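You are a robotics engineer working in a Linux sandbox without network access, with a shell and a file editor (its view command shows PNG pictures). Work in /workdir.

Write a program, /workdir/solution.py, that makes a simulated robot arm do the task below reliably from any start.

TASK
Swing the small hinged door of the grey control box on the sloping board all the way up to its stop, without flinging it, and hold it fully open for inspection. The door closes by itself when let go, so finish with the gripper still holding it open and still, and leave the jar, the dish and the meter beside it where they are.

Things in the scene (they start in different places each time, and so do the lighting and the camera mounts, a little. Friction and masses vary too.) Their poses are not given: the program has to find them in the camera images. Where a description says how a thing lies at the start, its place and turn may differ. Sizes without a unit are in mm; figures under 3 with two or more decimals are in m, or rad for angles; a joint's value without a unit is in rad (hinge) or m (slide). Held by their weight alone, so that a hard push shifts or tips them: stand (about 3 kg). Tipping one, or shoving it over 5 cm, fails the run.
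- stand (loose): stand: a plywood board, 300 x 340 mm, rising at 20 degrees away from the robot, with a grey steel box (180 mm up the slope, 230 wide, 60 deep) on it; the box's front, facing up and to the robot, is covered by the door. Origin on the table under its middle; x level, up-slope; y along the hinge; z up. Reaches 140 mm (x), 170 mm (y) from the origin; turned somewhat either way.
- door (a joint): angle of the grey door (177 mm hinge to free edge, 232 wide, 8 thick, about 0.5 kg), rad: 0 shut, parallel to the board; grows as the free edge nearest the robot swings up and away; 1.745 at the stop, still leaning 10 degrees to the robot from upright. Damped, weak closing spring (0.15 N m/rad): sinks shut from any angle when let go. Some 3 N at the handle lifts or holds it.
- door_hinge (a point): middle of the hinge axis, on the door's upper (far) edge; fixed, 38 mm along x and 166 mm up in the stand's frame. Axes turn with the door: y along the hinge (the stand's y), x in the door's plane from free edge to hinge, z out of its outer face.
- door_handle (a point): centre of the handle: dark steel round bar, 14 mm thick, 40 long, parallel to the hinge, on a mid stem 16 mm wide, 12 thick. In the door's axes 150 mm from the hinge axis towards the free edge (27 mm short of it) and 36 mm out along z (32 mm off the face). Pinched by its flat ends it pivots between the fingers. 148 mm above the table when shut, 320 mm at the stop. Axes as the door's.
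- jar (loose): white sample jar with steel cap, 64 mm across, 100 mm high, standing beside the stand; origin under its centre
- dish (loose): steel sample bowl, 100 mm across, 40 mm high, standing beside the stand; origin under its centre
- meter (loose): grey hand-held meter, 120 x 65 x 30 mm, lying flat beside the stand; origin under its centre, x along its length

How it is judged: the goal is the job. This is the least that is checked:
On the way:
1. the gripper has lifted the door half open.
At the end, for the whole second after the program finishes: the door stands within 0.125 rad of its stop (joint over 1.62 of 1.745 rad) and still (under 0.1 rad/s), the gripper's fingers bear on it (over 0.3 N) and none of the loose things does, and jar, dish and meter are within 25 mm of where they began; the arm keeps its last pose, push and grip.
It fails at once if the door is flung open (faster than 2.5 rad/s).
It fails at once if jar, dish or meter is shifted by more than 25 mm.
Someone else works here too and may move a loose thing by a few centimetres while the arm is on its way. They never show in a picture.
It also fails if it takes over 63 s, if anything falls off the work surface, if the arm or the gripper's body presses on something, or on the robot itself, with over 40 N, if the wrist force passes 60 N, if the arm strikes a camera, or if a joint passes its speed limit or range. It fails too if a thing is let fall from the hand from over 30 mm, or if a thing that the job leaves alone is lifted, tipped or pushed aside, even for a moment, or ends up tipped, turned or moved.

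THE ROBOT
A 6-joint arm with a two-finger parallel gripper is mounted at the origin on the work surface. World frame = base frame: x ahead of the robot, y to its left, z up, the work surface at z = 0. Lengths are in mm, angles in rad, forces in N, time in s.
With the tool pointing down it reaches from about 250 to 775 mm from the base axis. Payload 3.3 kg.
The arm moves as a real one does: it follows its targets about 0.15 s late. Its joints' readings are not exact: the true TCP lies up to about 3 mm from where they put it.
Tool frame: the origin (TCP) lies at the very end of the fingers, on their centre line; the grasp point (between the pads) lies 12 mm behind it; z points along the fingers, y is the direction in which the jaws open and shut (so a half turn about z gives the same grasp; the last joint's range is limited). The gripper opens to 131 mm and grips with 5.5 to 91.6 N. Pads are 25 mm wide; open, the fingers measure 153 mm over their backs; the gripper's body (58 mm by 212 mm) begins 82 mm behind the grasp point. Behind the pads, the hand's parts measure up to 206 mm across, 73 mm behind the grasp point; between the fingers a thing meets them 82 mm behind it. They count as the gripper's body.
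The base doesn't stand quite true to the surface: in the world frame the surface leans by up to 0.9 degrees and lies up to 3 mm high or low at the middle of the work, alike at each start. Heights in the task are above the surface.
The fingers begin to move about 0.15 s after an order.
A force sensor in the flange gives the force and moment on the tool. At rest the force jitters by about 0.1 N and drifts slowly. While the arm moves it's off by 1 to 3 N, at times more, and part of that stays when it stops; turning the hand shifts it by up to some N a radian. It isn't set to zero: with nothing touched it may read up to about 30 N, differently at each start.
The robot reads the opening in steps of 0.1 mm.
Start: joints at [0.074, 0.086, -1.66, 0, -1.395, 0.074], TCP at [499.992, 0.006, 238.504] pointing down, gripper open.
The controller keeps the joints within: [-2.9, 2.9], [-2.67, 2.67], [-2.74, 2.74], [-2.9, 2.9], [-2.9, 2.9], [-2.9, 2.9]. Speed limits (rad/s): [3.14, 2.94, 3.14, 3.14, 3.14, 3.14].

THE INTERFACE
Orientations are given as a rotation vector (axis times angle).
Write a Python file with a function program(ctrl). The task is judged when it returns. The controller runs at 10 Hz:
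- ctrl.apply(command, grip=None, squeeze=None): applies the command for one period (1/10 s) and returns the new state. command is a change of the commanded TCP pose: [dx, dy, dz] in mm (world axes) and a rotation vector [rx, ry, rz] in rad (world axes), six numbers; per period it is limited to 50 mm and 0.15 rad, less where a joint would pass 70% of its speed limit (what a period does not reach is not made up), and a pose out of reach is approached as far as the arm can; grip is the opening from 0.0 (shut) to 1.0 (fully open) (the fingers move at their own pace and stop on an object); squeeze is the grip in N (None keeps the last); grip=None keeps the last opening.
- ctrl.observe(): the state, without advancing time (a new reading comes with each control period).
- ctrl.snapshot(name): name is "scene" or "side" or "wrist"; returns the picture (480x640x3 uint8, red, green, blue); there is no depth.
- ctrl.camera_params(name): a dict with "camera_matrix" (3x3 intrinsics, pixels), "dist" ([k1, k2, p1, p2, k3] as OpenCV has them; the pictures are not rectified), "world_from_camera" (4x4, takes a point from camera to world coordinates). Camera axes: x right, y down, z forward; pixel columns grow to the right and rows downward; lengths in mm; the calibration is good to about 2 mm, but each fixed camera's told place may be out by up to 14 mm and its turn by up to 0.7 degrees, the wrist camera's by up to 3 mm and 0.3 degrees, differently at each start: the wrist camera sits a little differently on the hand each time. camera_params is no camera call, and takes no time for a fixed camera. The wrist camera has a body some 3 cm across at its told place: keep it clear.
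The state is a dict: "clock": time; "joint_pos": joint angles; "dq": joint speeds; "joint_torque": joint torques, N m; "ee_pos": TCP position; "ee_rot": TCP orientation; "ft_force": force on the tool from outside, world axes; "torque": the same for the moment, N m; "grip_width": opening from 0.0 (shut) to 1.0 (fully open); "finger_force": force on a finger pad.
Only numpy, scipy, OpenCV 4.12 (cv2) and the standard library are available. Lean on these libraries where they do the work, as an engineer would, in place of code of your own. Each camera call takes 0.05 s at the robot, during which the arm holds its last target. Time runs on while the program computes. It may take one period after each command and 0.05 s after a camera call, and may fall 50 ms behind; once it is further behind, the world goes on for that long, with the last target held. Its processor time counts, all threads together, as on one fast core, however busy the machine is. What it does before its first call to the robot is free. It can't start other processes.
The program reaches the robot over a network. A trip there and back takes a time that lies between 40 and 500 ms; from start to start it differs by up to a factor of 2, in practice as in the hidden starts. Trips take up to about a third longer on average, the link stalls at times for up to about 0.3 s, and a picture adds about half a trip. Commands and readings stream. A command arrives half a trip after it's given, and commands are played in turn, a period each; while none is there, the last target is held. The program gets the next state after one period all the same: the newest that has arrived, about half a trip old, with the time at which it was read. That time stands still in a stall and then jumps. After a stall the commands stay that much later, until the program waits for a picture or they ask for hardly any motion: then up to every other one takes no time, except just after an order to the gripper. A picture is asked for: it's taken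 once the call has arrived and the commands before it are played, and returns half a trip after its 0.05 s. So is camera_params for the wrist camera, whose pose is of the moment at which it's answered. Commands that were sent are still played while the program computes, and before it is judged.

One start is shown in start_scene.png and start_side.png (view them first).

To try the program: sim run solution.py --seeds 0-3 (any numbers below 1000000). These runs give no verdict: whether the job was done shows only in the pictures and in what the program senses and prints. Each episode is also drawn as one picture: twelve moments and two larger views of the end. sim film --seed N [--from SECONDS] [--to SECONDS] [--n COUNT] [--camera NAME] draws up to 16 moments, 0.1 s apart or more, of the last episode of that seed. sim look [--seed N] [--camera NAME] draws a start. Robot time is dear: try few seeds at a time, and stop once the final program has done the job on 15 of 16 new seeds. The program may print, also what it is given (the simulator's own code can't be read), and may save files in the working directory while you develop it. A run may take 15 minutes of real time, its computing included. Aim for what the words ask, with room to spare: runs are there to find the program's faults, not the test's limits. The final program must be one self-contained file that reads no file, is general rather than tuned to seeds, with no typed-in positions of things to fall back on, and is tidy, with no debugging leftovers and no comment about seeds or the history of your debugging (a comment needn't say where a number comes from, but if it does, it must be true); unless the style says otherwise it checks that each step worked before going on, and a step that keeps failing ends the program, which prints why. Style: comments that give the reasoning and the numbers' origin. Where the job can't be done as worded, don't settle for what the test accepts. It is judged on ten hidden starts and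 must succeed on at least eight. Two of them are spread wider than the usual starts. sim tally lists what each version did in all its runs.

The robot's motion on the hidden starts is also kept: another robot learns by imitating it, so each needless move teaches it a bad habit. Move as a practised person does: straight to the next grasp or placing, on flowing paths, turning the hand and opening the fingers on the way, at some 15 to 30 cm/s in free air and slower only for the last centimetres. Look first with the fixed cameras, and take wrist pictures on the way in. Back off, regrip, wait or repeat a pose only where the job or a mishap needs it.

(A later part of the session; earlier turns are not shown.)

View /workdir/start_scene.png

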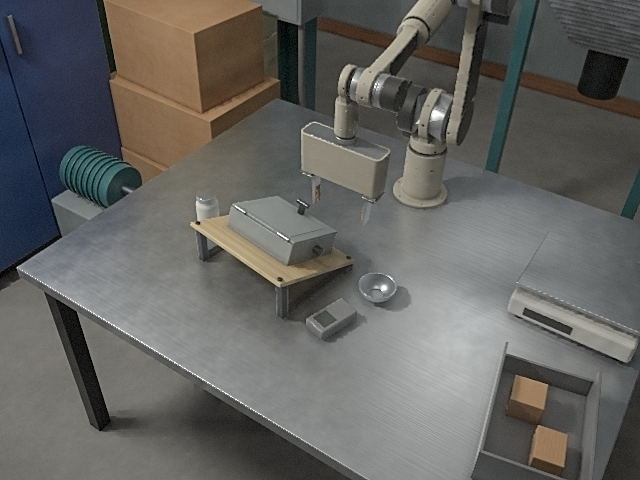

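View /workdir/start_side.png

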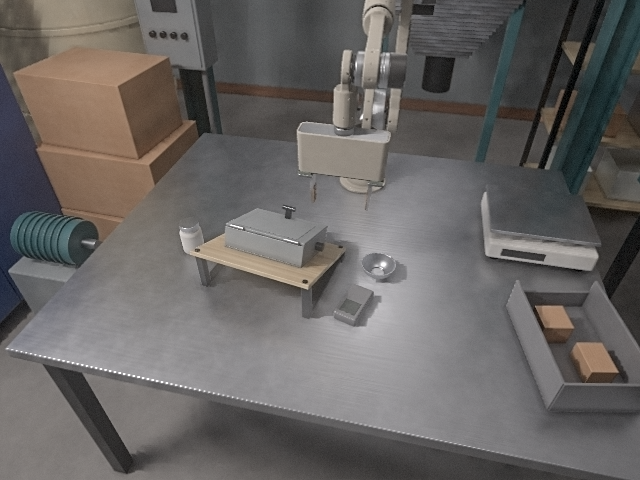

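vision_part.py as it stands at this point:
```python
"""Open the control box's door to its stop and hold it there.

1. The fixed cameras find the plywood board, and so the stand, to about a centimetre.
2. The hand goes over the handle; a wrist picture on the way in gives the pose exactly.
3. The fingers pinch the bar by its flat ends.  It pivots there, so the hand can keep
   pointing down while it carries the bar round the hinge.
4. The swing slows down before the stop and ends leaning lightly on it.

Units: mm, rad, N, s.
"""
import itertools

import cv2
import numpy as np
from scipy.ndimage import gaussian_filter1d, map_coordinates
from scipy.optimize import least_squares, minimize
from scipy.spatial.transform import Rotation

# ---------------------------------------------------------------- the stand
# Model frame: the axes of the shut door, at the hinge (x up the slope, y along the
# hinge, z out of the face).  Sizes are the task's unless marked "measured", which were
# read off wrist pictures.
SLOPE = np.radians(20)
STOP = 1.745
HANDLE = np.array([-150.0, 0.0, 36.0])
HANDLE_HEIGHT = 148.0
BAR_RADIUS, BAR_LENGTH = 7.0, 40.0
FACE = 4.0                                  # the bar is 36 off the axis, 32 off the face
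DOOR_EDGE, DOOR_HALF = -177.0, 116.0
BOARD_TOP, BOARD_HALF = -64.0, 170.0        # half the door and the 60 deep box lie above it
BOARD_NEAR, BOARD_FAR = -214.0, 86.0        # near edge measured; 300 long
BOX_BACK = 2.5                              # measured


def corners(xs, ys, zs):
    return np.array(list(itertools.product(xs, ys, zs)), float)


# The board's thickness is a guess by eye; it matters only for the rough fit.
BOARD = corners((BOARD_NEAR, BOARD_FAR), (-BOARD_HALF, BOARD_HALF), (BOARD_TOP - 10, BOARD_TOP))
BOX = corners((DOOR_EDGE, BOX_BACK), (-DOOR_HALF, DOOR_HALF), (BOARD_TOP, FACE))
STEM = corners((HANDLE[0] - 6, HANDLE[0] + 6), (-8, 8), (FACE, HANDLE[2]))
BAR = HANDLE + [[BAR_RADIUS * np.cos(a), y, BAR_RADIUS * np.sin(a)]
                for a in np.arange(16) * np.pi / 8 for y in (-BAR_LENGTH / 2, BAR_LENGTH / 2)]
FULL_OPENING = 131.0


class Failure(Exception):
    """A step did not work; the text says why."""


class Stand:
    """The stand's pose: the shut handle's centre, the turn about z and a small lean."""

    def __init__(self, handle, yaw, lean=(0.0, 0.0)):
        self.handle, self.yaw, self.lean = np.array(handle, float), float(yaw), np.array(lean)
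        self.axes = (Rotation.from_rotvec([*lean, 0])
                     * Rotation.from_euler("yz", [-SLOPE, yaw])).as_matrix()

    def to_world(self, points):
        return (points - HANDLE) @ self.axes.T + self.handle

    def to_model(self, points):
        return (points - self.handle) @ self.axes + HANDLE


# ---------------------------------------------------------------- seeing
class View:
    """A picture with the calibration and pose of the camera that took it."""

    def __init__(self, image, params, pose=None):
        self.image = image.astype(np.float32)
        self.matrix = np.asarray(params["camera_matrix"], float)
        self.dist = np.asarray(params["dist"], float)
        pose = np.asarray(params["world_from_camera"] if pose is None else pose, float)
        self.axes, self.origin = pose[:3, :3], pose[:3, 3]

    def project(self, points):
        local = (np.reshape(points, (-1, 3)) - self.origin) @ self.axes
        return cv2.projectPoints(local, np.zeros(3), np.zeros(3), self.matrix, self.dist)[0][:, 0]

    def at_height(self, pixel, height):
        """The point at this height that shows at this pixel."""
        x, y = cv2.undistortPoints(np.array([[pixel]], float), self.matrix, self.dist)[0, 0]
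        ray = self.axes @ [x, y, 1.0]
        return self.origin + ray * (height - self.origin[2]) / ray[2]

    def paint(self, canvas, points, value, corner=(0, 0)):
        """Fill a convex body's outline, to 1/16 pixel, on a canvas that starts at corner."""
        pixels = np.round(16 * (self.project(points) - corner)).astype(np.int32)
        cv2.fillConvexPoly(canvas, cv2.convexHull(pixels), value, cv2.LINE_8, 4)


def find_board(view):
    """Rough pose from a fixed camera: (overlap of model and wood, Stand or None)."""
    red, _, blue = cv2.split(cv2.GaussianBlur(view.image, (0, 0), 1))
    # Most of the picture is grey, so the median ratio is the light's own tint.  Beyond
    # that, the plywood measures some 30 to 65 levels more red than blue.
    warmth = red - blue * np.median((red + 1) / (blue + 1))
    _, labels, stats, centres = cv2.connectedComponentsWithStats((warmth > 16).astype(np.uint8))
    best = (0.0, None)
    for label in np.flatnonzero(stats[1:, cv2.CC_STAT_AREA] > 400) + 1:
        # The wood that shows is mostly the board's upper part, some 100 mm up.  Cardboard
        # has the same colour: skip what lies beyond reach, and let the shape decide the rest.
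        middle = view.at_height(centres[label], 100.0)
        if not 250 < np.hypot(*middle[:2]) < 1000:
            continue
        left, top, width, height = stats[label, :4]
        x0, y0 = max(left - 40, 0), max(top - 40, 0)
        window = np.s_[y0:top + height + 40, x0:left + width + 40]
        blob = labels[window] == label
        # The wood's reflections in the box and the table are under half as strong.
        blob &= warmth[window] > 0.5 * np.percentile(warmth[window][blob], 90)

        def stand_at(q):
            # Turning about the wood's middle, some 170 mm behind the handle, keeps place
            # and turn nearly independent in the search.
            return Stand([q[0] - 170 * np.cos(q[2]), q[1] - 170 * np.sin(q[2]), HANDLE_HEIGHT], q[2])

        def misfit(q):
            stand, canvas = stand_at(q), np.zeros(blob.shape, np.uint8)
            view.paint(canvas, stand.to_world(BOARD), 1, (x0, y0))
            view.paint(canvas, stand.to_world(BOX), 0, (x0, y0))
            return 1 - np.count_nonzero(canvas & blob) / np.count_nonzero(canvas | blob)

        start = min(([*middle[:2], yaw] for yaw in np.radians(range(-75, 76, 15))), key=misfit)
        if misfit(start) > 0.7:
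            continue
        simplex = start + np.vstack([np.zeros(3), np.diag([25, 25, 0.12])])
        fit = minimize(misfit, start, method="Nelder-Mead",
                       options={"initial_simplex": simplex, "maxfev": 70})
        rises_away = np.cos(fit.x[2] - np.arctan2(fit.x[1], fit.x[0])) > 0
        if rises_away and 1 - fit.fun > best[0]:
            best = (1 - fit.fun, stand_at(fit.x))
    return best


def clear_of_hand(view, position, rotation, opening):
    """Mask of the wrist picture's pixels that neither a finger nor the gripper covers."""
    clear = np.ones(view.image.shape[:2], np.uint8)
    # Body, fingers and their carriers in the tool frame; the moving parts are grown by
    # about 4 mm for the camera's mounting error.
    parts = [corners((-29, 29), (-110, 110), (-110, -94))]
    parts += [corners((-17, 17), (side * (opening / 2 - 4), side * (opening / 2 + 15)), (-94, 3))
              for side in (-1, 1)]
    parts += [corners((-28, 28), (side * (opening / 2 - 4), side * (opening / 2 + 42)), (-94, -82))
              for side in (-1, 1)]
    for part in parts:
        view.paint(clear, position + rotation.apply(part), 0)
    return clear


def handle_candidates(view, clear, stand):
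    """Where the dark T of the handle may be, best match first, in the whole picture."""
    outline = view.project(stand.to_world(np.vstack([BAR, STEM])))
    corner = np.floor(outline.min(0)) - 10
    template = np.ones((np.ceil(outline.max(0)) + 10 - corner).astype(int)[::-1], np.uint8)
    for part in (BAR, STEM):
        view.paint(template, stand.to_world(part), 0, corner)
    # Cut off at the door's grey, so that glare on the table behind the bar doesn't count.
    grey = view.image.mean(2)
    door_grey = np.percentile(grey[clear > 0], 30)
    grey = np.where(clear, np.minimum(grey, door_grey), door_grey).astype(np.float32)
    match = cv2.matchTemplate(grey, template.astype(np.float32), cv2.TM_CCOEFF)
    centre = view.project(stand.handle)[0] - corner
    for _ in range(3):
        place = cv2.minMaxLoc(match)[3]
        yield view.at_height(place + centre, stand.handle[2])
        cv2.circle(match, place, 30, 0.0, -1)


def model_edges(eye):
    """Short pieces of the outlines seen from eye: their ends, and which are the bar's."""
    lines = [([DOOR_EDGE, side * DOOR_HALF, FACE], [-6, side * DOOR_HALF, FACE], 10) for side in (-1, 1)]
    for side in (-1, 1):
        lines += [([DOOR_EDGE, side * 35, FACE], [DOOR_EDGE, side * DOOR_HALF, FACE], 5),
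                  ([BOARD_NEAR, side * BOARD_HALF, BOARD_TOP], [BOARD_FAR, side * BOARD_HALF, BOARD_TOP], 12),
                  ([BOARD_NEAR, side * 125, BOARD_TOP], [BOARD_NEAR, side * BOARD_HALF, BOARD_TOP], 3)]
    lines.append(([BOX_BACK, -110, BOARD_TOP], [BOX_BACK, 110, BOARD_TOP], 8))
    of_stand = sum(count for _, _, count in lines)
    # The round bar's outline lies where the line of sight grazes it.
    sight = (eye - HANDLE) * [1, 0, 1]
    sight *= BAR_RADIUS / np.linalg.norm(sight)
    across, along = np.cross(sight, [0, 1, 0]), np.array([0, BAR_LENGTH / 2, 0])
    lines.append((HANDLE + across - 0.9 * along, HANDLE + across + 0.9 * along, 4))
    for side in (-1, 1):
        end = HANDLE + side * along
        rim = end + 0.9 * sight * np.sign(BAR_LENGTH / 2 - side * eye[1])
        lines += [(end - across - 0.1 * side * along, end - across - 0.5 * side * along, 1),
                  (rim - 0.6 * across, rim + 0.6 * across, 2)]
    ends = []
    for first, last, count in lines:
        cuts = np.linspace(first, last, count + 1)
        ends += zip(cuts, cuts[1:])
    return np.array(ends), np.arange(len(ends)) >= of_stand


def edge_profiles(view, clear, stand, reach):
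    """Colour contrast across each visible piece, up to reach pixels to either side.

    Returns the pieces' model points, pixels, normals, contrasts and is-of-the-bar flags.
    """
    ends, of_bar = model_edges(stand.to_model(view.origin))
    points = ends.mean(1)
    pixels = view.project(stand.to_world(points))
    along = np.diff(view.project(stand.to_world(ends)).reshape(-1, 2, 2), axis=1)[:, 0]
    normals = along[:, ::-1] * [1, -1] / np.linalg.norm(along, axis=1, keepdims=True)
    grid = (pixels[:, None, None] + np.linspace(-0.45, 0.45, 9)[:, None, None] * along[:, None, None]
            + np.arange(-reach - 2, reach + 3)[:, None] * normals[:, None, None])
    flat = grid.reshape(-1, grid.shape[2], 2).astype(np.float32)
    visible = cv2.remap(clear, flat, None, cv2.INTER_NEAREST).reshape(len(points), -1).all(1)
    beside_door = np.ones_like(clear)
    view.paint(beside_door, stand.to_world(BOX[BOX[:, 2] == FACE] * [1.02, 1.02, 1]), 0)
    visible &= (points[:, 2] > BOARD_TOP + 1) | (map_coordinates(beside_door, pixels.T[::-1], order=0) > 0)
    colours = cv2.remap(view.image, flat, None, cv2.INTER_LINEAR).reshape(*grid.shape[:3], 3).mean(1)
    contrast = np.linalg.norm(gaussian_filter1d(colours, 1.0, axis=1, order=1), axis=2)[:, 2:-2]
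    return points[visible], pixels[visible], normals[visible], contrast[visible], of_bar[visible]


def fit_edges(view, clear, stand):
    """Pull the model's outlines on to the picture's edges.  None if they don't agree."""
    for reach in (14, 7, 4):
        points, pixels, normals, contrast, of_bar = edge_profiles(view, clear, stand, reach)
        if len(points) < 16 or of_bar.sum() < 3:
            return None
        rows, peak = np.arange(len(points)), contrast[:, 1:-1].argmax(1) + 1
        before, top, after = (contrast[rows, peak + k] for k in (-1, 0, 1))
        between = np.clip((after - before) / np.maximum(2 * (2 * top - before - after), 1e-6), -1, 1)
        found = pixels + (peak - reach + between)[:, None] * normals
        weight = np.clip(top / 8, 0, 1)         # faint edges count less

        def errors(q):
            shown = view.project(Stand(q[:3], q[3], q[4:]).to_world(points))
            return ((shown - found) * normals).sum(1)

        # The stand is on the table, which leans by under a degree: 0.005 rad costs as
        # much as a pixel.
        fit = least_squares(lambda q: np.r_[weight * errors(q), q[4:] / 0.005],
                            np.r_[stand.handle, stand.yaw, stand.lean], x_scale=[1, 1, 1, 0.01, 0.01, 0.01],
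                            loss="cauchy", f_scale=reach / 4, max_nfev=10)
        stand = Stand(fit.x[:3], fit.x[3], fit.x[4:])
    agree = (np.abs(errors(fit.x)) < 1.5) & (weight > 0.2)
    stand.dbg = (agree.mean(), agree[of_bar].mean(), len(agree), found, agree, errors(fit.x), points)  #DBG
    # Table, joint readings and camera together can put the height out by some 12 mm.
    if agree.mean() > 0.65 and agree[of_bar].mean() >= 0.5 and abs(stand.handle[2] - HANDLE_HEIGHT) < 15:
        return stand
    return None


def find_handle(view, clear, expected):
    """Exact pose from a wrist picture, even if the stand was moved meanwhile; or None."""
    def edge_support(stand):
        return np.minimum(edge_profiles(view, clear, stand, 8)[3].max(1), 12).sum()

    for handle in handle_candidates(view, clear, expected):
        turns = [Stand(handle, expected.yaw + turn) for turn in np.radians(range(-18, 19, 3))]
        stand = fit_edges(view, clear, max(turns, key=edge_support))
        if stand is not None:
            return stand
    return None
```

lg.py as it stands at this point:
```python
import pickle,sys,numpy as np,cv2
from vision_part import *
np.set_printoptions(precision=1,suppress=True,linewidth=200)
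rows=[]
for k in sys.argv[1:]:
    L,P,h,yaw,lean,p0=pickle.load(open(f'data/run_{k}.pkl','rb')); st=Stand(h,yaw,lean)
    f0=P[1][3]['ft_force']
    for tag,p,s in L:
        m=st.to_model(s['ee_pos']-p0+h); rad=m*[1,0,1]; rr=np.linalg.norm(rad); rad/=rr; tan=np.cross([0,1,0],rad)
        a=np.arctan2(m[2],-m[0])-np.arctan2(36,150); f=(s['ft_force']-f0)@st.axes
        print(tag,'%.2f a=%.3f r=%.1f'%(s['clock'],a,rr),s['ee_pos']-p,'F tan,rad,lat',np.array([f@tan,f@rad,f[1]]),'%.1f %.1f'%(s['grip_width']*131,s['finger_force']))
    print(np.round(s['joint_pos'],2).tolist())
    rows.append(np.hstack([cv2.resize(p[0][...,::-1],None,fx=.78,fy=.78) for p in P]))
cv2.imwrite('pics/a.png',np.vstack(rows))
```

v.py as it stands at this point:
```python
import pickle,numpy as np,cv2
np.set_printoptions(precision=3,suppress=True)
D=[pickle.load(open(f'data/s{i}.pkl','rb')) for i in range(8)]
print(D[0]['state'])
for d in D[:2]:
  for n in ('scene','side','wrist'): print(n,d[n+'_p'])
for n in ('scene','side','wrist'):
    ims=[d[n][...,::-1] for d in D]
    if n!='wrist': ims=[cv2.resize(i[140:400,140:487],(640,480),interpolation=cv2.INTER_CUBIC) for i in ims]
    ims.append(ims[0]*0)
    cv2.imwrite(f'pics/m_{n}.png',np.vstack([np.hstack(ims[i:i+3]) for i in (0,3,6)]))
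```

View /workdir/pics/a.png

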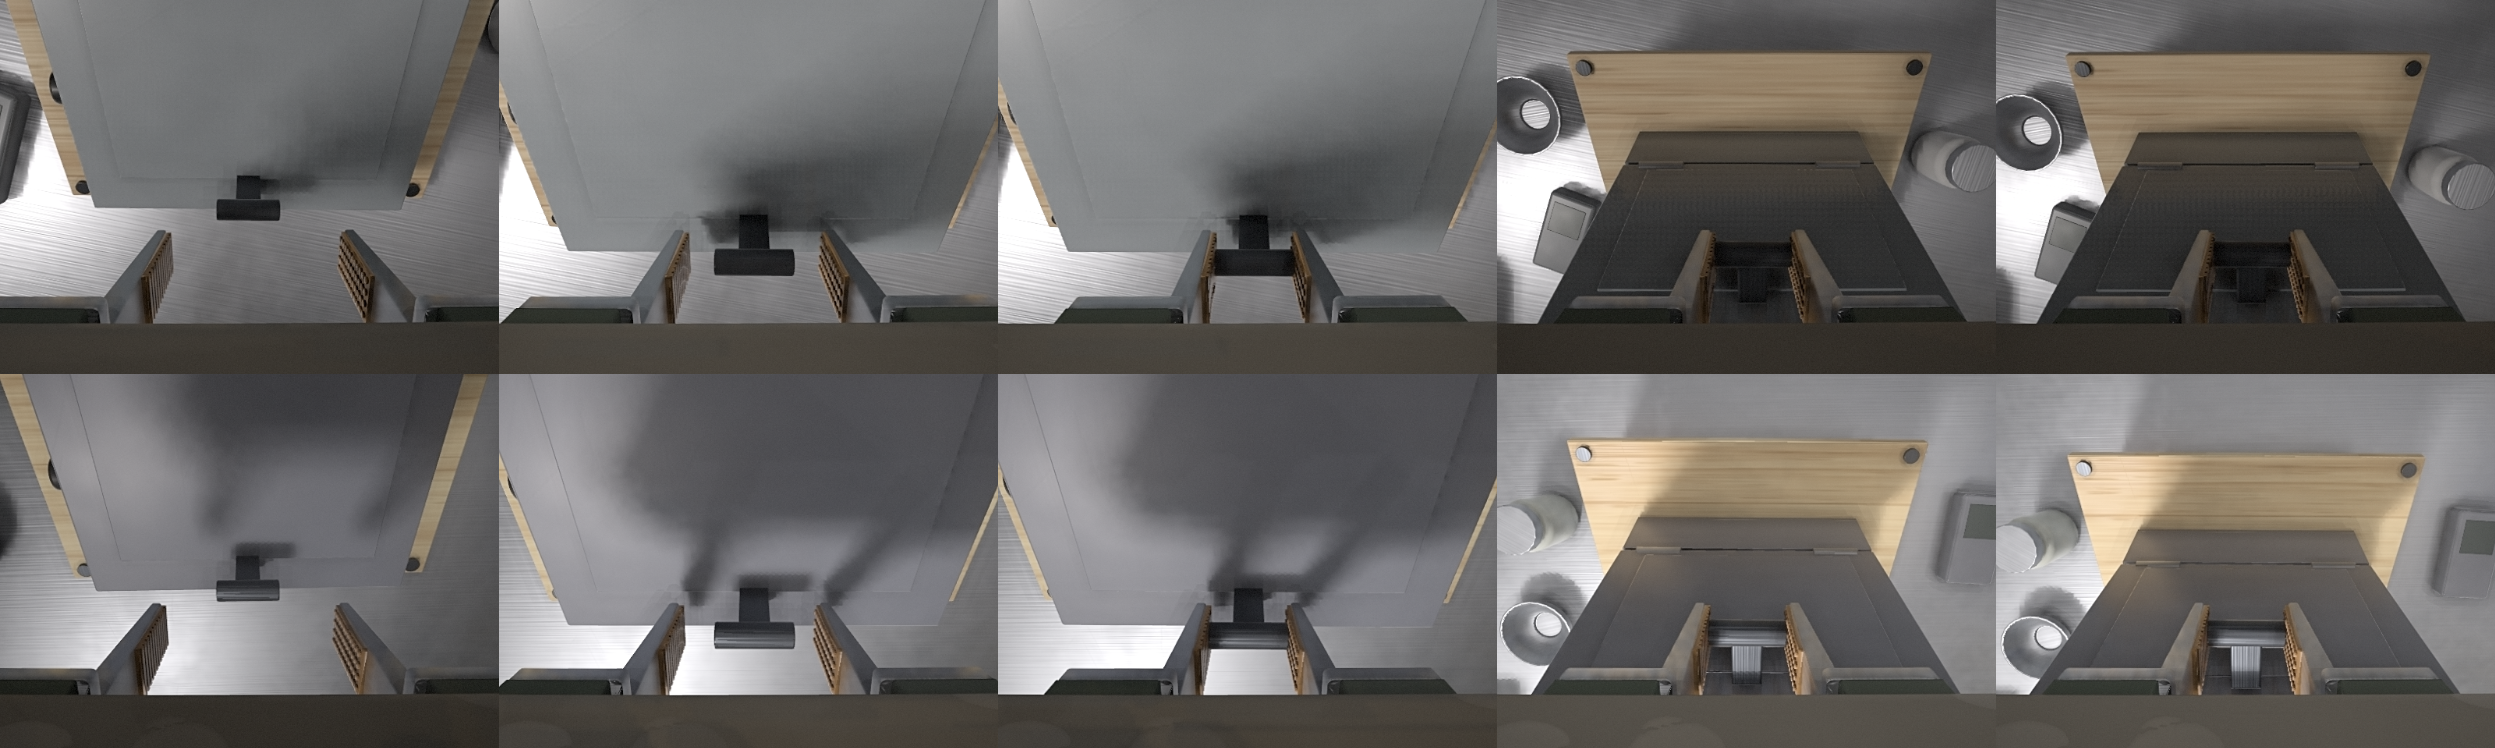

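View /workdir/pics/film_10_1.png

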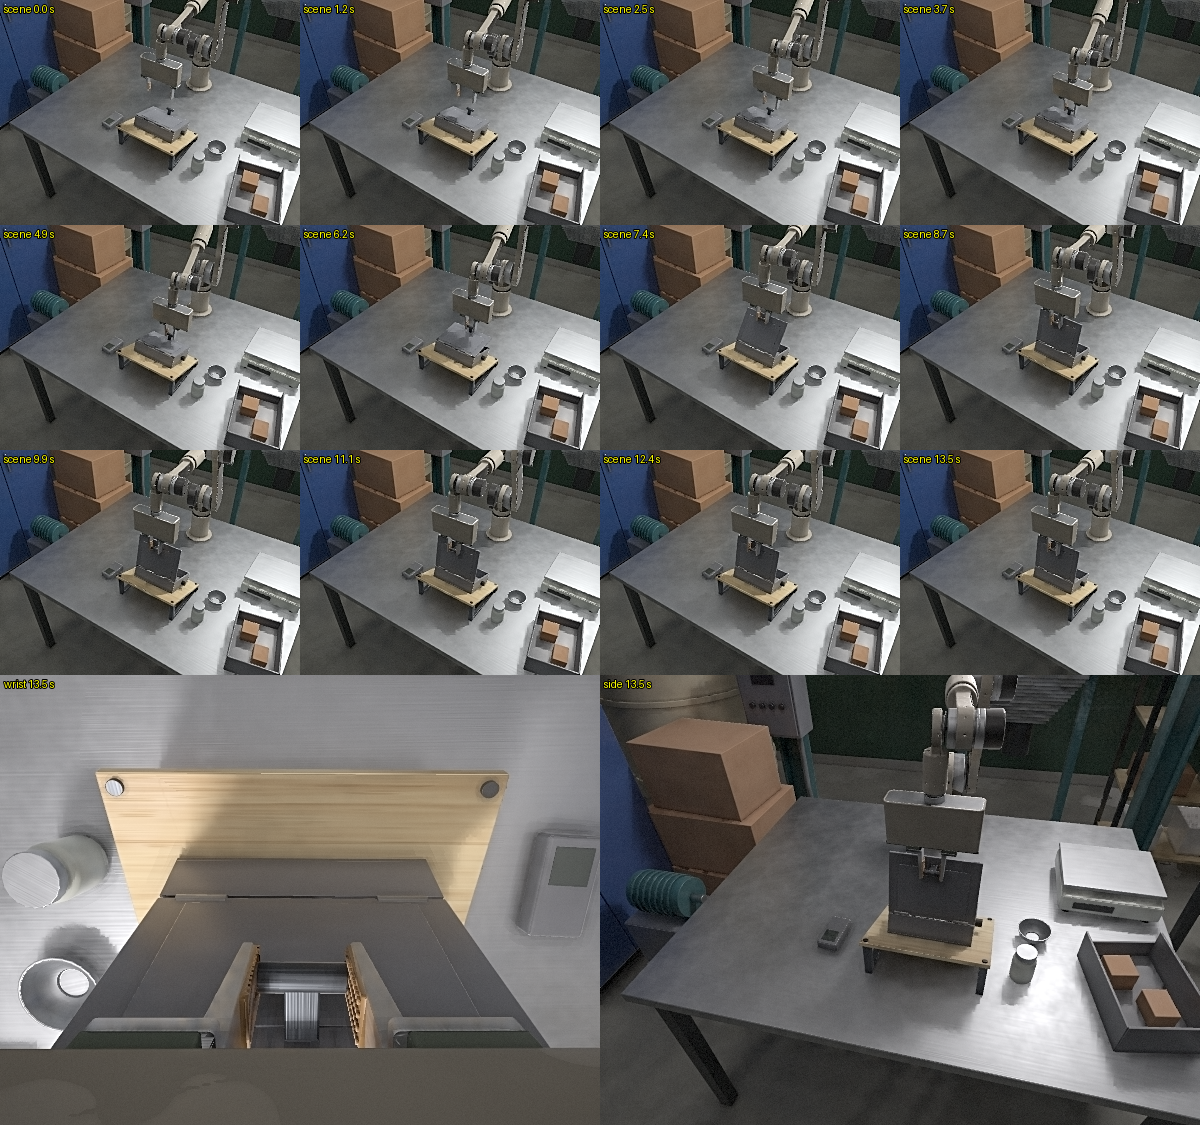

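```bash
cd /workdir; cat > solution.py <<'E'
"""Open the control box's door to its stop and hold it there.

1. The fixed cameras find the plywood board, and so the handle, to a centimetre or two.
2. The hand goes over the handle; a wrist picture on the way in gives the exact pose.
3. The fingers pinch the bar by its flat ends.  It pivots there, so the hand can keep
   pointing down while it carries the bar round the hinge.
4. A last wrist picture measures the door's angle.  Feeling for the stop would be worse:
   the stand slides at about 7 N, and the force is reported too late to prevent that.

Units: mm, rad, N, s.
"""
import itertools
from dataclasses import dataclass, replace
from functools import cached_property

import cv2
import numpy as np
from scipy.ndimage import gaussian_filter1d
from scipy.optimize import least_squares, minimize
from scipy.spatial.transform import Rotation

# ---------------------------------------------------------------- the stand
# Model frame: the axes of the shut door, at the hinge (x up the slope, y along the
# hinge, z out of the face).  Sizes are the task's, except those marked "measured",
# which were read off wrist pictures.
SLOPE = np.radians(20)
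STOP = 1.745
HANDLE = np.array([-150.0, 0.0, 36.0])
HANDLE_HEIGHT = 148.0
BAR_RADIUS, BAR_LENGTH = 7.0, 40.0
FACE = 4.0                              # the bar is 36 off the axis and 32 off the face
DOOR_EDGE, DOOR_HALF = -177.0, 116.0
BOARD_TOP, BOARD_HALF = -64.0, 170.0    # under half the door's 8 and the box's 60
BOARD_BOTTOM = -76.0                    # measured
BOARD_NEAR, BOARD_FAR = -214.0, 86.0    # near edge measured; 300 long
BOX_BACK = 2.5                          # measured

# ---------------------------------------------------------------- the motion
PERIOD = 0.1
FULL_OPENING = 131.0
UP = np.array([0.0, 0.0, 1.0])
TRAVEL_SPEED, TURN_SPEED = 250.0, 1.0   # peaks in free air
APPROACH_SPEED = 150.0                  # peak going down; it eases to nothing at the bar
DOOR_SPEED = 1.0                        # peak: 154 mm/s at the bar, and 2.5 is a fling
LOOK_HEIGHT = 50.0      # tips over the bar: above the whole box, the board's sides in view
LOOK_OPENING = 100.0    # leaves the bar in view between the fingers
APPROACH_OPENING = 70.0                 # 15 mm to spare at each end of the bar
GRASP_DEPTH = 16.0      # tips past the bar's centre; their corners then sweep a radius
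                        # of 20 mm, and the door's face is 32 away
SQUEEZE = 12.0          # ample for the door's 3 N, and light enough for the bar to pivot
OVERTRAVEL = 0.012      # 2 mm past the stop, for the give in the arm and the pads
STOP_TOLERANCE = 0.02   # a door seen to be further from its stop is moved on
GIVE = 0.15             # mm/s per N off the arc; low, as the loop's delay is 0.5 s or more
FORCE_NOISE = 2.0       # the sensor is off by 1 to 3 N in motion
FORCE_LIMIT = 22.0      # short of lifting the 3 kg stand, and far under the wrist's 60 N
ATTEMPTS = 3


def corners(xs, ys, zs):
    return np.array(list(itertools.product(xs, ys, zs)), float)


BOARD = corners((BOARD_NEAR, BOARD_FAR), (-BOARD_HALF, BOARD_HALF), (BOARD_BOTTOM, BOARD_TOP))
BOX = corners((DOOR_EDGE, BOX_BACK), (-DOOR_HALF, DOOR_HALF), (BOARD_TOP, FACE))
DOOR = corners((DOOR_EDGE, 0), (-DOOR_HALF, DOOR_HALF), (FACE,))
STEM = corners((HANDLE[0] - 6, HANDLE[0] + 6), (-8, 8), (FACE, HANDLE[2]))
BAR = HANDLE + [[BAR_RADIUS * np.cos(a), y, BAR_RADIUS * np.sin(a)]
                for a in np.arange(16) * np.pi / 8 for y in (-BAR_LENGTH / 2, BAR_LENGTH / 2)]


class Failure(Exception):
    """A step did not work; the text says why."""


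@dataclass(frozen=True)
class Stand:
    """The stand's pose, and its door's angle."""
    handle: np.ndarray          # where the handle's centre is when the door is shut
    yaw: float
    lean: tuple = (0.0, 0.0)    # the table's, about the world's x and y
    angle: float = 0.0

    @cached_property
    def rotation(self):
        return Rotation.from_rotvec([*self.lean, 0]) * Rotation.from_rotvec([0, 0, self.yaw])

    @cached_property
    def axes(self):
        return (self.rotation * Rotation.from_rotvec([0, -SLOPE, 0])).as_matrix()

    def to_world(self, points, on_door=False):
        """Model points in the world; those flagged on_door swing with the door."""
        swung = Rotation.from_rotvec([0, self.angle, 0]).apply(points)
        points = np.where(np.asarray(on_door)[..., None], swung, points)
        return (points - HANDLE) @ self.axes.T + self.handle

    def to_model(self, points):
        return (points - self.handle) @ self.axes + HANDLE


# ---------------------------------------------------------------- seeing
class View:
    """A picture with the calibration and pose of the camera that took it."""

    def __init__(self, image, params):
        self.image = image.astype(np.float32)
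        self.clear = np.ones(image.shape[:2], np.uint8)     # 0 where the hand is in the way
        self.matrix = np.asarray(params["camera_matrix"], float)
        self.dist = np.asarray(params["dist"], float)
        pose = np.array(params["world_from_camera"], float)
        self.axes, self.origin = pose[:3, :3], pose[:3, 3]

    def project(self, points):
        local = (np.reshape(points, (-1, 3)) - self.origin) @ self.axes
        pixels = cv2.projectPoints(local, np.zeros(3), np.zeros(3), self.matrix, self.dist)[0]
        return pixels.reshape(*np.shape(points)[:-1], 2)

    def at_height(self, pixel, height):
        """The point at this height that shows at this pixel."""
        x, y = cv2.undistortPoints(np.array([[pixel]], float), self.matrix, self.dist)[0, 0]
        ray = self.axes @ [x, y, 1.0]
        return self.origin + ray * (height - self.origin[2]) / ray[2]

    def paint(self, canvas, points, value, corner=(0, 0)):
        """Fill a convex body's outline, to 1/16 pixel, on a canvas that starts at corner."""
        pixels = np.round(16 * (self.project(points) - corner)).astype(np.int32)
        cv2.fillConvexPoly(canvas, cv2.convexHull(pixels), value, cv2.LINE_8, 4)


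def sample(image, pixels):
    """The image's values at an array of pixel positions; 0 outside it."""
    values = cv2.remap(image, pixels.reshape(len(pixels), -1, 2).astype(np.float32), None,
                       cv2.INTER_LINEAR)
    return values.reshape(pixels.shape[:-1] + image.shape[2:])


def fit_board(view, blob, corner, middle):
    """Lay the board, less what the box hides, over a blob: (overlap from 0 to 1, Stand)."""
    def stand_at(q):
        # Turning about the wood's middle, some 170 mm beyond the handle, keeps place and
        # turn nearly independent in the search.
        x, y, yaw = q
        return Stand(np.array([x - 170 * np.cos(yaw), y - 170 * np.sin(yaw), HANDLE_HEIGHT]), yaw)

    def misfit(q):
        stand, canvas = stand_at(q), np.zeros(blob.shape, np.uint8)
        view.paint(canvas, stand.to_world(BOARD), 1, corner)
        view.paint(canvas, stand.to_world(BOX), 0, corner)
        return 1 - np.count_nonzero(canvas & blob) / np.count_nonzero(canvas | blob)

    start = min(([*middle[:2], yaw] for yaw in np.radians(range(-75, 76, 15))), key=misfit)
    simplex = start + np.vstack([np.zeros(3), np.diag([25, 25, 0.12])])
    fit = minimize(misfit, start, method="Nelder-Mead",
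                   options={"initial_simplex": simplex, "maxfev": 70})
    return 1 - fit.fun, stand_at(fit.x)


def find_board(view):
    """The stand as one fixed camera sees it: (overlap, Stand), or (0, None)."""
    red, _, blue = cv2.split(cv2.GaussianBlur(view.image, (0, 0), 1))
    # Most of the picture is grey, so the median ratio is the light's own tint.  Beyond
    # that, the plywood measures some 30 to 65 levels more red than blue.
    warmth = red - blue * np.median((red + 1) / (blue + 1))
    _, labels, stats, centres = cv2.connectedComponentsWithStats((warmth > 16).astype(np.uint8))
    fits = [(0.0, None)]
    for label in np.flatnonzero(stats[1:, cv2.CC_STAT_AREA] > 400) + 1:
        # The wood that shows is mostly the board's upper part, some 100 mm up.  Cardboard
        # has the same colour: skip what is out of reach, and let the shape decide the rest.
        middle = view.at_height(centres[label], 100.0)
        if middle[0] < 250 or np.hypot(*middle[:2]) > 900:
            continue
        left, top, width, height = stats[label, :4]
        corner = max(left - 40, 0), max(top - 40, 0)
        window = np.s_[corner[1]:top + height + 40, corner[0]:left + width + 40]
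        blob = labels[window] == label
        # The wood's reflections in the box and the table are under half as strong.
        blob &= warmth[window] > 0.5 * np.percentile(warmth[window][blob], 90)
        fits.append(fit_board(view, blob, corner, middle))
    return max(fits, key=lambda fit: fit[0])


def survey(ctrl):
    """The stand's rough pose, from the fixed cameras."""
    fits = [find_board(View(ctrl.snapshot(name), ctrl.camera_params(name)))
            for name in ("scene", "side")]
    (lesser, other), (overlap, best) = sorted(fits, key=lambda fit: fit[0])
    if overlap < 0.6:       # the real board scores about 0.9
        raise Failure("the fixed cameras do not show the plywood board")
    if lesser < 0.6 or np.linalg.norm(best.handle - other.handle) > 60:
        return best
    # The two cameras' mounting errors are independent, so the mean is the better guess.
    return Stand((best.handle + other.handle) / 2, (best.yaw + other.yaw) / 2)


def outlines(eye, shut):
    """Short pieces of the edges that show from eye: their ends, and whose each is."""
    lines = [("stand", [BOX_BACK, -110, BOARD_TOP], [BOX_BACK, 110, BOARD_TOP], 8),
             ("stand", [BOARD_FAR, -140, BOARD_BOTTOM], [BOARD_FAR, 140, BOARD_BOTTOM], 8)]
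    # The round bar's outline lies where the line of sight grazes it.
    sight = (eye - HANDLE) * [1, 0, 1]
    sight *= BAR_RADIUS / np.linalg.norm(sight)
    across = np.cross(sight, [0, 1, 0])
    for side in (-1, 1):
        door, board = side * DOOR_HALF, side * BOARD_HALF
        lines += [("door", [DOOR_EDGE, door, FACE], [-6, door, FACE], 10),
                  ("stand", [BOARD_NEAR, board, BOARD_TOP], [BOARD_FAR, board, BOARD_TOP], 12)]
        if shut:
            half = np.array([0, side * BAR_LENGTH / 2, 0])
            # An end's outline is its near rim, or its far rim if the flat itself shows.
            rim = HANDLE + half + 0.9 * sight * np.sign(BAR_LENGTH / 2 - side * eye[1])
            lines += [("door", [DOOR_EDGE, side * 35, FACE], [DOOR_EDGE, door, FACE], 5),
                      ("bar", HANDLE + across, HANDLE + across + 0.9 * half, 2),
                      ("bar", HANDLE - across + 0.5 * half, HANDLE - across + 0.9 * half, 1),
                      ("bar", rim - 0.6 * across, rim + 0.6 * across, 2),
                      ("stand", [BOARD_NEAR, side * 125, BOARD_TOP],
                       [BOARD_NEAR, board, BOARD_TOP], 3)]
    ends, owners = [], []
    for owner, first, last, count in lines:
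        ends += itertools.pairwise(np.linspace(first, last, count + 1))
        owners += [owner] * count
    return np.array(ends), np.array(owners)


def match_edges(view, stand, reach):
    """For each visible piece of outline, the strongest colour edge within reach pixels.

    Returns the pieces' model points, owners and normals, and the edges' pixels and weights.
    """
    ends, owners = outlines(stand.to_model(view.origin), stand.angle == 0)
    shown = view.project(stand.to_world(ends.reshape(-1, 3), np.repeat(owners != "stand", 2)))
    middles, along = (shown[::2] + shown[1::2]) / 2, shown[1::2] - shown[::2]
    normals = along[:, ::-1] * [1, -1] / np.linalg.norm(along, axis=1, keepdims=True)
    offsets = np.arange(-reach - 1, reach + 2)
    grid = (middles[:, None, None] + offsets[:, None] * normals[:, None, None]
            + np.linspace(-0.45, 0.45, 9)[:, None, None] * along[:, None, None])
    beside_door = np.ones_like(view.clear)
    view.paint(beside_door, stand.to_world(1.02 * DOOR, True), 0)
    visible = (sample(view.clear, grid).all((1, 2))
               & ((owners != "stand") | (sample(beside_door, middles) > 0)))
    # Averaging along each piece quietens the wood's grain and the table's brushing.
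    colours = sample(view.image, grid).mean(1)
    contrast = np.linalg.norm(gaussian_filter1d(colours, 1.0, axis=1, order=1), axis=2)
    peak = contrast[:, 2:-2].argmax(1) + 2
    before, top, after = (contrast[np.arange(len(peak)), peak + k] for k in (-1, 0, 1))
    subpixel = np.clip((after - before) / np.maximum(2 * (2 * top - before - after), 1e-6), -1, 1)
    pixels = middles + (offsets[peak] + subpixel)[:, None] * normals
    weights = np.minimum(top / 8, 1)    # edges fainter than 8 levels a pixel count less
    return [values[visible] for values in (ends.mean(1), owners, normals, pixels, weights)]


def fit_edges(view, guess):
    """Pull the model's outlines on to a wrist picture's edges; None if they don't agree.

    A shut door is taken to be shut; an open one's angle is fitted too.
    """
    shut, stand = guess.angle == 0, guess

    def stand_at(q):
        return Stand(q[:3], q[3], q[4:6], 0.0 if shut else q[6])

    def errors(q):
        shown = view.project(stand_at(q).to_world(points, owners != "stand"))
        return ((shown - pixels) * normals).sum(1)

    def residuals(q):
        # Cauchy's loss discounts false edges.  It must not soften the last term, which
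        # keeps the weakly seen lean near the guess: 0.007 rad costs as much as a pixel.
        scaled = weights * errors(q) / (reach / 4)
        return np.r_[reach / 4 * np.sign(scaled) * np.sqrt(np.log1p(scaled ** 2)),
                     (q[4:6] - guess.lean) / 0.007]

    q = np.r_[guess.handle, guess.yaw, guess.lean, [] if shut else guess.angle]
    for reach in (16, 8, 4):
        points, owners, normals, pixels, weights = match_edges(view, stand, reach)
        if len(points) < 16:
            return None
        q = least_squares(residuals, q, x_scale="jac", max_nfev=10).x
        stand = stand_at(q)
    agree = (np.abs(errors(q)) < 1.5) & (weights > 0.2)
    # In a true fit about 9 pieces in 10 agree.  Table, joint readings and camera
    # together can put the height out by some 12 mm.
    if agree.mean() < 0.65 or abs(stand.handle[2] - HANDLE_HEIGHT) > 15:
        return None
    return None if shut and agree[owners == "bar"].sum() < 3 else stand


def best_fit(view, guesses):
    """Fit from whichever guess has the most edges near its outlines."""
    return fit_edges(view, max(guesses, key=lambda guess: match_edges(view, guess, 8)[-1].sum()))


def find_handle(view, expected):
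    """The shut stand's exact pose.  It may have been moved, so search the whole picture."""
    outline = view.project(expected.to_world(np.vstack([BAR, STEM])))
    corner = np.floor(outline.min(0)) - 10
    template = np.ones((np.ceil(outline.max(0)) + 10 - corner).astype(int)[::-1], np.float32)
    for part in (BAR, STEM):
        view.paint(template, expected.to_world(part), 0, corner)
    # Look for a dark T.  Levelling all but the darkest pixels keeps glare from counting.
    grey = cv2.cvtColor(view.image, cv2.COLOR_RGB2GRAY)
    level = np.percentile(grey[view.clear > 0], 30)
    grey[(grey > level) | (view.clear == 0)] = level
    match = cv2.matchTemplate(grey, template, cv2.TM_CCOEFF)
    for _ in range(3):      # a shadow may match best, but the edges won't bear it out
        place = cv2.minMaxLoc(match)[3]
        cv2.circle(match, place, 30, 0.0, -1)
        handle = view.at_height(view.project(expected.handle) - corner + place, HANDLE_HEIGHT)
        stand = best_fit(view, [Stand(handle, expected.yaw + turn)
                                for turn in np.radians(range(-18, 19, 3))])
        if stand is not None:
            return stand
    raise Failure("the wrist camera does not show the handle")


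def door_angle(view, expected):
    """The open door's angle against its own box, so that a stand that slid can't mislead."""
    forward = expected.rotation.apply([1, 0, 0])
    # With the bar held near the top of its arc, a stand that slid on has its door less open.
    seen = best_fit(view, [replace(expected, handle=expected.handle + slide * forward,
                                   angle=expected.angle - slide / np.linalg.norm(HANDLE))
                           for slide in range(-10, 31, 5)])
    return None if seen is None else seen.angle


def mask_hand(view, to_world, opening):
    """Mark the pixels that the gripper's body, fingers and finger carriers cover."""
    parts = [corners((-29, 29), (-110, 110), (-110, -94))]
    for side in (-1, 1):    # grown by some 4 mm, for the camera's mounting error
        pad = side * opening / 2
        parts += [corners((-17, 17), (pad - 4 * side, pad + 15 * side), (-94, 3)),
                  corners((-28, 28), (pad + 4 * side, pad + 42 * side), (-94, -82))]
    for part in parts:
        view.paint(view.clear, to_world(part), 0)


def centre_on_fingers(view, to_world, opening):
    """Shift the camera sideways so that the orange pads' tips show where they really are.

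    Its told place may be 3 mm out, and a pinch that far off centre shoves the stand.
    """
    outwards = np.arange(-8, 8.01, 0.25)
    tips = []
    for side in (-1, 1):
        strip = corners(range(-6, 7, 2), side * (opening / 2 + outwards), (0,))
        pixels = view.project(to_world(strip)).reshape(-1, len(outwards), 2)
        red, _, blue = sample(view.image, pixels).mean(0).T
        warmth = (red - blue) / (red + blue + 10)
        on_pad = warmth > warmth[0] + 0.05
        if not on_pad.any():
            return
        tips.append(side * outwards[on_pad.argmax()])
    if abs(tips[0] - tips[1]) < 5:      # the two must tell the same story
        view.origin -= to_world([0, np.mean(tips), 0]) - to_world([0, 0, 0])


# ---------------------------------------------------------------- moving
def ease(time_at_peak_speed):
    """Progress up to 1 at each period, from rest to rest (its peak is 1.5 times its mean)."""
    count = max(int(np.ceil(1.5 * time_at_peak_speed / PERIOD)), 5)
    t = np.arange(1, count + 1) / count
    return t * t * (3 - 2 * t)


class Arm:
    """Keeps the commanded pose, since commands are changes to it and readings come late."""

    def __init__(self, ctrl):
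        self.ctrl = ctrl
        # Asked once, at rest: each asking takes a network trip, and the mount is rigid.
        self.camera = ctrl.camera_params("wrist")
        pose = self.read_pose()
        self.mount = np.linalg.inv(pose) @ self.camera["world_from_camera"]
        self.position, self.rotation = pose[:3, 3], Rotation.from_matrix(pose[:3, :3])
        self.tare()

    def read_pose(self):
        state, pose = self.ctrl.observe(), np.eye(4)
        pose[:3, :3] = Rotation.from_rotvec(state["ee_rot"]).as_matrix()
        pose[:3, 3] = state["ee_pos"]
        return pose

    def tare(self):
        self.force_offset = np.array(self.ctrl.observe()["ft_force"])

    def force(self):
        return self.ctrl.observe()["ft_force"] - self.force_offset

    def opening(self):
        return self.ctrl.observe()["grip_width"] * FULL_OPENING

    def has_bar(self):
        return abs(self.opening() - BAR_LENGTH) < 3

    def step(self, position=None, rotation=None, opening=None):
        """One period towards this pose and opening; what isn't given is kept."""
        position = self.position if position is None else position
        rotation = self.rotation if rotation is None else rotation
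        turn = (rotation * self.rotation.inv()).as_rotvec()
        self.ctrl.apply(np.r_[position - self.position, turn], squeeze=SQUEEZE,
                        grip=None if opening is None else opening / FULL_OPENING)
        self.position, self.rotation = position, rotation

    def hold(self, seconds):
        for _ in range(round(seconds / PERIOD)):
            self.step()

    def move(self, goal, rotation, opening, speed):
        """One curve that does its sideways part high up, so it ends coming straight down."""
        start, start_rotation = self.position, self.rotation
        turn = (rotation * start_rotation.inv()).as_rotvec()
        descending = goal[2] < start[2]
        bend = np.r_[goal[:2], start[2]] if descending else np.r_[start[:2], goal[2]]
        time = max(np.linalg.norm(goal - start) / speed, np.linalg.norm(turn) / TURN_SPEED)
        for u in ease(time):
            self.step((1 - u) ** 2 * start + 2 * u * (1 - u) * bend + u ** 2 * goal,
                      Rotation.from_rotvec(u * turn) * start_rotation, opening)
            if descending and np.linalg.norm(self.force()) > FORCE_LIMIT:
                raise Failure("the hand ran into something on its way down")

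    def look(self):
        """A wrist picture, once the arm has made up its 0.15 s of lag."""
        self.hold(0.2)
        image = self.ctrl.snapshot("wrist")
        pose = self.read_pose()
        view = View(image, {**self.camera, "world_from_camera": pose @ self.mount})

        def to_world(points):
            return points @ pose[:3, :3].T + pose[:3, 3]

        if not self.has_bar():
            centre_on_fingers(view, to_world, self.opening())
        mask_hand(view, to_world, self.opening())
        return view


def hand_rotation(stand):
    """Fingers down, jaws along the hinge, and the camera on the hinge's side."""
    return stand.rotation * Rotation.from_rotvec([np.pi, 0, 0])


def grasp_handle(arm, look_height):
    """Find the handle and pinch it by its ends; returns the stand's pose."""
    rough = survey(arm.ctrl)
    arm.move(rough.handle + look_height * UP, hand_rotation(rough), LOOK_OPENING, TRAVEL_SPEED)
    stand = find_handle(arm.look(), rough)
    arm.tare()      # at rest, touching nothing, and turned as it will stay
    arm.move(stand.handle - GRASP_DEPTH * UP, hand_rotation(stand), APPROACH_OPENING,
             APPROACH_SPEED)
    # The fingers start 0.15 s late, just as the arm comes to rest.  Two seconds cover
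    # their closing, the slowest trip and a stall.
    for _ in range(round(2 / PERIOD)):
        arm.step(opening=BAR_LENGTH - 15)
        if arm.force()[2] > FORCE_LIMIT:
            raise Failure("the fingers landed on something")
        if arm.has_bar() and arm.ctrl.observe()["finger_force"] > 0.8 * SQUEEZE:
            return stand
        if arm.opening() < BAR_LENGTH - 10:
            break
    raise Failure(f"the fingers closed to {arm.opening():.0f} mm, not on the 40 mm bar")


def swing(arm, stand, angle):
    """Carry the bar round the hinge to this door angle; returns the stand as it then is."""
    first = stand.angle
    for u in ease(abs(angle - first) / DOOR_SPEED):
        before = stand.to_world(HANDLE, True)
        stand = replace(stand, angle=first + u * (angle - first))
        bar = stand.to_world(HANDLE, True)
        # The door needs no force along its radius or its hinge.  Any there means the arc
        # is a little off, so give way to it.  Force and pose are read at the same moment.
        force = arm.force()
        radius = stand.to_model(arm.read_pose()[:3, 3] + GRASP_DEPTH * UP) * [1, 0, 1]
        across = np.array([radius / np.linalg.norm(radius), [0, 1, 0]]) @ stand.axes.T
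        strain = across @ force
        strain -= np.clip(strain, -FORCE_NOISE, FORCE_NOISE)
        if not arm.has_bar():
            raise Failure("the handle slipped out of the fingers")
        if np.linalg.norm(force) > FORCE_LIMIT:
            raise Failure(f"the door resists with {np.linalg.norm(force):.0f} N")
        arm.step(arm.position + bar - before + GIVE * PERIOD * strain @ across)
    return stand


def open_door(arm, stand):
    """Swing the held door to its stop and check it; returns what there is to report."""
    stand = swing(arm, stand, STOP + OVERTRAVEL)
    for looks_left in reversed(range(ATTEMPTS)):
        angle = door_angle(arm.look(), stand)
        if not arm.has_bar():
            raise Failure("the handle slipped out of the fingers")
        if angle is not None and angle > STOP - STOP_TOLERANCE:
            return f"Holding the door at its stop: {angle:.3f} rad seen."
        if angle is not None and looks_left:
            stand = swing(arm, stand, stand.angle + STOP + OVERTRAVEL - angle)
    # Letting go would only shut the door, so these two end with it still held.
    if angle is None:
        return "Stopped: the door is swung up and held, but no picture confirms its angle."
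    return f"Stopped: the door is held, but goes no further than {angle:.3f} rad."


def back_off(arm):
    """Let go and lift clear; a door that was raised gets time to sink shut."""
    raised = arm.position[2] > HANDLE_HEIGHT
    if raised and arm.opening() > APPROACH_OPENING - 5:
        return      # still on the way in, with nothing held
    arm.step(opening=LOOK_OPENING)
    arm.hold(0.2)
    arm.move(arm.position + (GRASP_DEPTH + LOOK_HEIGHT) * UP, arm.rotation, None, APPROACH_SPEED)
    if raised:
        arm.hold(2.0)


def program(ctrl):
    arm = Arm(ctrl)
    for attempt in range(ATTEMPTS):
        try:
            # Each new attempt looks from a little higher, for a wider view.
            stand = grasp_handle(arm, LOOK_HEIGHT + 20 * attempt)
            print(open_door(arm, stand))
            return
        except Failure as failure:
            print(f"Attempt {attempt + 1} failed: {failure}.")
            back_off(arm)
    print(f"Giving up after {ATTEMPTS} attempts; the door is not open.")
E
cat > t2.py <<'E'
import pickle,time,numpy as np,cv2,solution as S
from solution import *
np.set_printoptions(precision=2,suppress=True,linewidth=200)
def mk(im,wp,T,s,cen=True):
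    v=View(im,{**wp,'world_from_camera':T}); R=Rotation.from_rotvec(s['ee_rot']); tw=lambda p:R.apply(p)+s['ee_pos']; o=v.origin.copy()
    if cen: centre_on_fingers(v,tw,s['grip_width']*131); print('   shift',R.inv().apply(v.origin-o)[1].round(2))
    mask_hand(v,tw,s['grip_width']*131); return v
for k in (81979685,77813190):
    L,P,h,yaw,lean,p0=pickle.load(open(f'data/run_{k}.pkl','rb'))
    t=time.process_time(); st=find_handle(mk(*P[0]),Stand(h,yaw)); print(st,time.process_time()-t); mk(*P[1])
    for p,a in zip(P[3:],(1.66,1.8)):
        v=mk(*p,False); print(a,door_angle(v,replace(st,angle=a)))
        f=best_fit(v,[replace(st,handle=st.handle+s*st.rotation.apply([1,0,0]),angle=a-s/154) for s in range(-10,31,5)]); 
        if f:
            print(f.handle-st.handle,f.yaw-st.yaw,f.lean-st.lean)
            pts,ow,n,px,w=match_edges(v,f,4); print(((v.project(f.to_world(pts,ow!='stand'))-px)*n).sum(1))
for i in range(8):
    d=pickle.load(open(f'data/s{i}.pkl','rb')); r=find_board(View(d['side'],d['side_p'])); print(i,r[0])
    try: print(find_handle(mk(d['wrist'],d['wrist_p'],d['wrist_p']['world_from_camera'],d['state']),r[1]))
    except Failure as e: print(e)
E
OMP_NUM_THREADS=1 python3 t2.py
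```

```text
   shift -0.63
Stand(handle=array([473.61,  36.25, 145.71]), yaw=np.float64(0.20484621886211443), lean=array([ 0.  , -0.01]), angle=0.0) 0.07944553999999998
   shift -0.62
1.66 1.6127614623568425
[-6.26  2.28  3.26] -0.008554322911552198 [0.01 0.  ]
[-1.75 -4.   -1.18 -3.68 -0.49 -1.71  4.    4.   -0.04 -0.81 -1.14 -1.91 -2.68 -3.19 -3.46  0.23 -0.66 -0.13  0.23  0.58  0.78  1.07  1.3  -0.66 -0.25  0.03 -0.07 -0.03  0.21  0.06  0.06  0.53  0.08
 -0.73 -0.94 -1.09  0.93  0.21 -0.48 -2.08 -2.78 -3.7 ]
1.8 1.612455261864008
[15.28  5.93  3.52] 0.0022602012065684463 [ 0.   -0.01]
[ 4.    4.    4.    4.    4.    4.    4.    4.   -4.01 -4.01 -4.01 -4.01 -4.01 -4.01 -4.01 -0.06 -0.02  0.03  0.13  0.12 -0.11  0.12 -0.06 -0.91 -0.32 -0.02  0.13  0.71  1.16 -0.01  0.12  0.35 -0.07
 -0.33 -0.18 -0.21  0.75  0.42  0.86 -0.78 -0.98 -0.92]
   shift 2.25
Stand(handle=array([481.98,  54.78, 145.14]), yaw=np.float64(-0.006217903099846251), lean=array([ 0.  , -0.01]), angle=0.0) 0.07300704199999997
   shift 2.25
1.66 1.6548943887186838
[-1.62  5.94 -1.85] -0.006409135923190522 [ 0.   -0.01]
[ 0.9   0.66  0.42  0.38  0.59  0.69  0.68  0.67 -4.01 -3.35 -4.01 -4.01 -4.01 -4.01 -3.97 -4.01  0.29  0.06 -0.06 -0.19 -0.33 -0.31 -0.47  0.26  0.23  0.19  0.14 -0.11  0.48 -0.28 -0.03  0.05  0.15
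  0.27  0.46  0.63 -0.57  0.03 -0.16 -0.28 -0.21 -0.13]
1.8 1.7371809760313255
[ 5.73  5.15 -1.76] -0.006663197413332201 [ 0.   -0.01]
[ 0.87  0.46  0.38  0.35  0.53  0.62  0.62  0.67 -4.01 -2.18 -1.39 -4.01 -0.61 -2.07 -3.76 -4.01  0.27  0.05 -0.1  -0.26 -0.31 -0.52  0.2   0.21  0.19  0.13  0.02  0.14 -0.06 -0.13  0.02  0.2   0.44
  0.69 -0.28  0.07 -0.15 -0.25 -0.19 -0.09]
0 0.894669727110431
   shift -0.5
Stand(handle=array([473.3 ,  37.42, 145.48]), yaw=np.float64(0.20235006866909047), lean=array([ 0.  , -0.01]), angle=0.0)
1 0.8126399601891018
   shift 2.37
Stand(handle=array([482.06,  55.21, 145.22]), yaw=np.float64(-0.0020531055469035033), lean=array([-0.  , -0.01]), angle=0.0)
2 0.8724448078495503
   shift -0.38
Stand(handle=array([453.45, -29.91, 149.14]), yaw=np.float64(-0.2357961284175185), lean=array([ 0., -0.]), angle=0.0)
3 0.9165670571360268
   shift 0.25
Stand(handle=array([492.86,  -6.94, 145.85]), yaw=np.float64(-0.05450427659493895), lean=array([ 0.  , -0.01]), angle=0.0)
4 0.8461334745762712
   shift -0.62
Stand(handle=array([483.92, -12.83, 143.15]), yaw=np.float64(-0.4218590432347638), lean=array([ 0.  , -0.01]), angle=0.0)
5 0.8695884553714591
   shift -0.87
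Stand(handle=array([437.6 ,  39.54, 143.78]), yaw=np.float64(0.02067369864778323), lean=array([-0.  , -0.01]), angle=0.0)
6 0.839622641509434
   shift -0.88
the wrist camera does not show the handle
7 0.9365815931941222
   shift 0.88
the wrist camera does not show the handle
```

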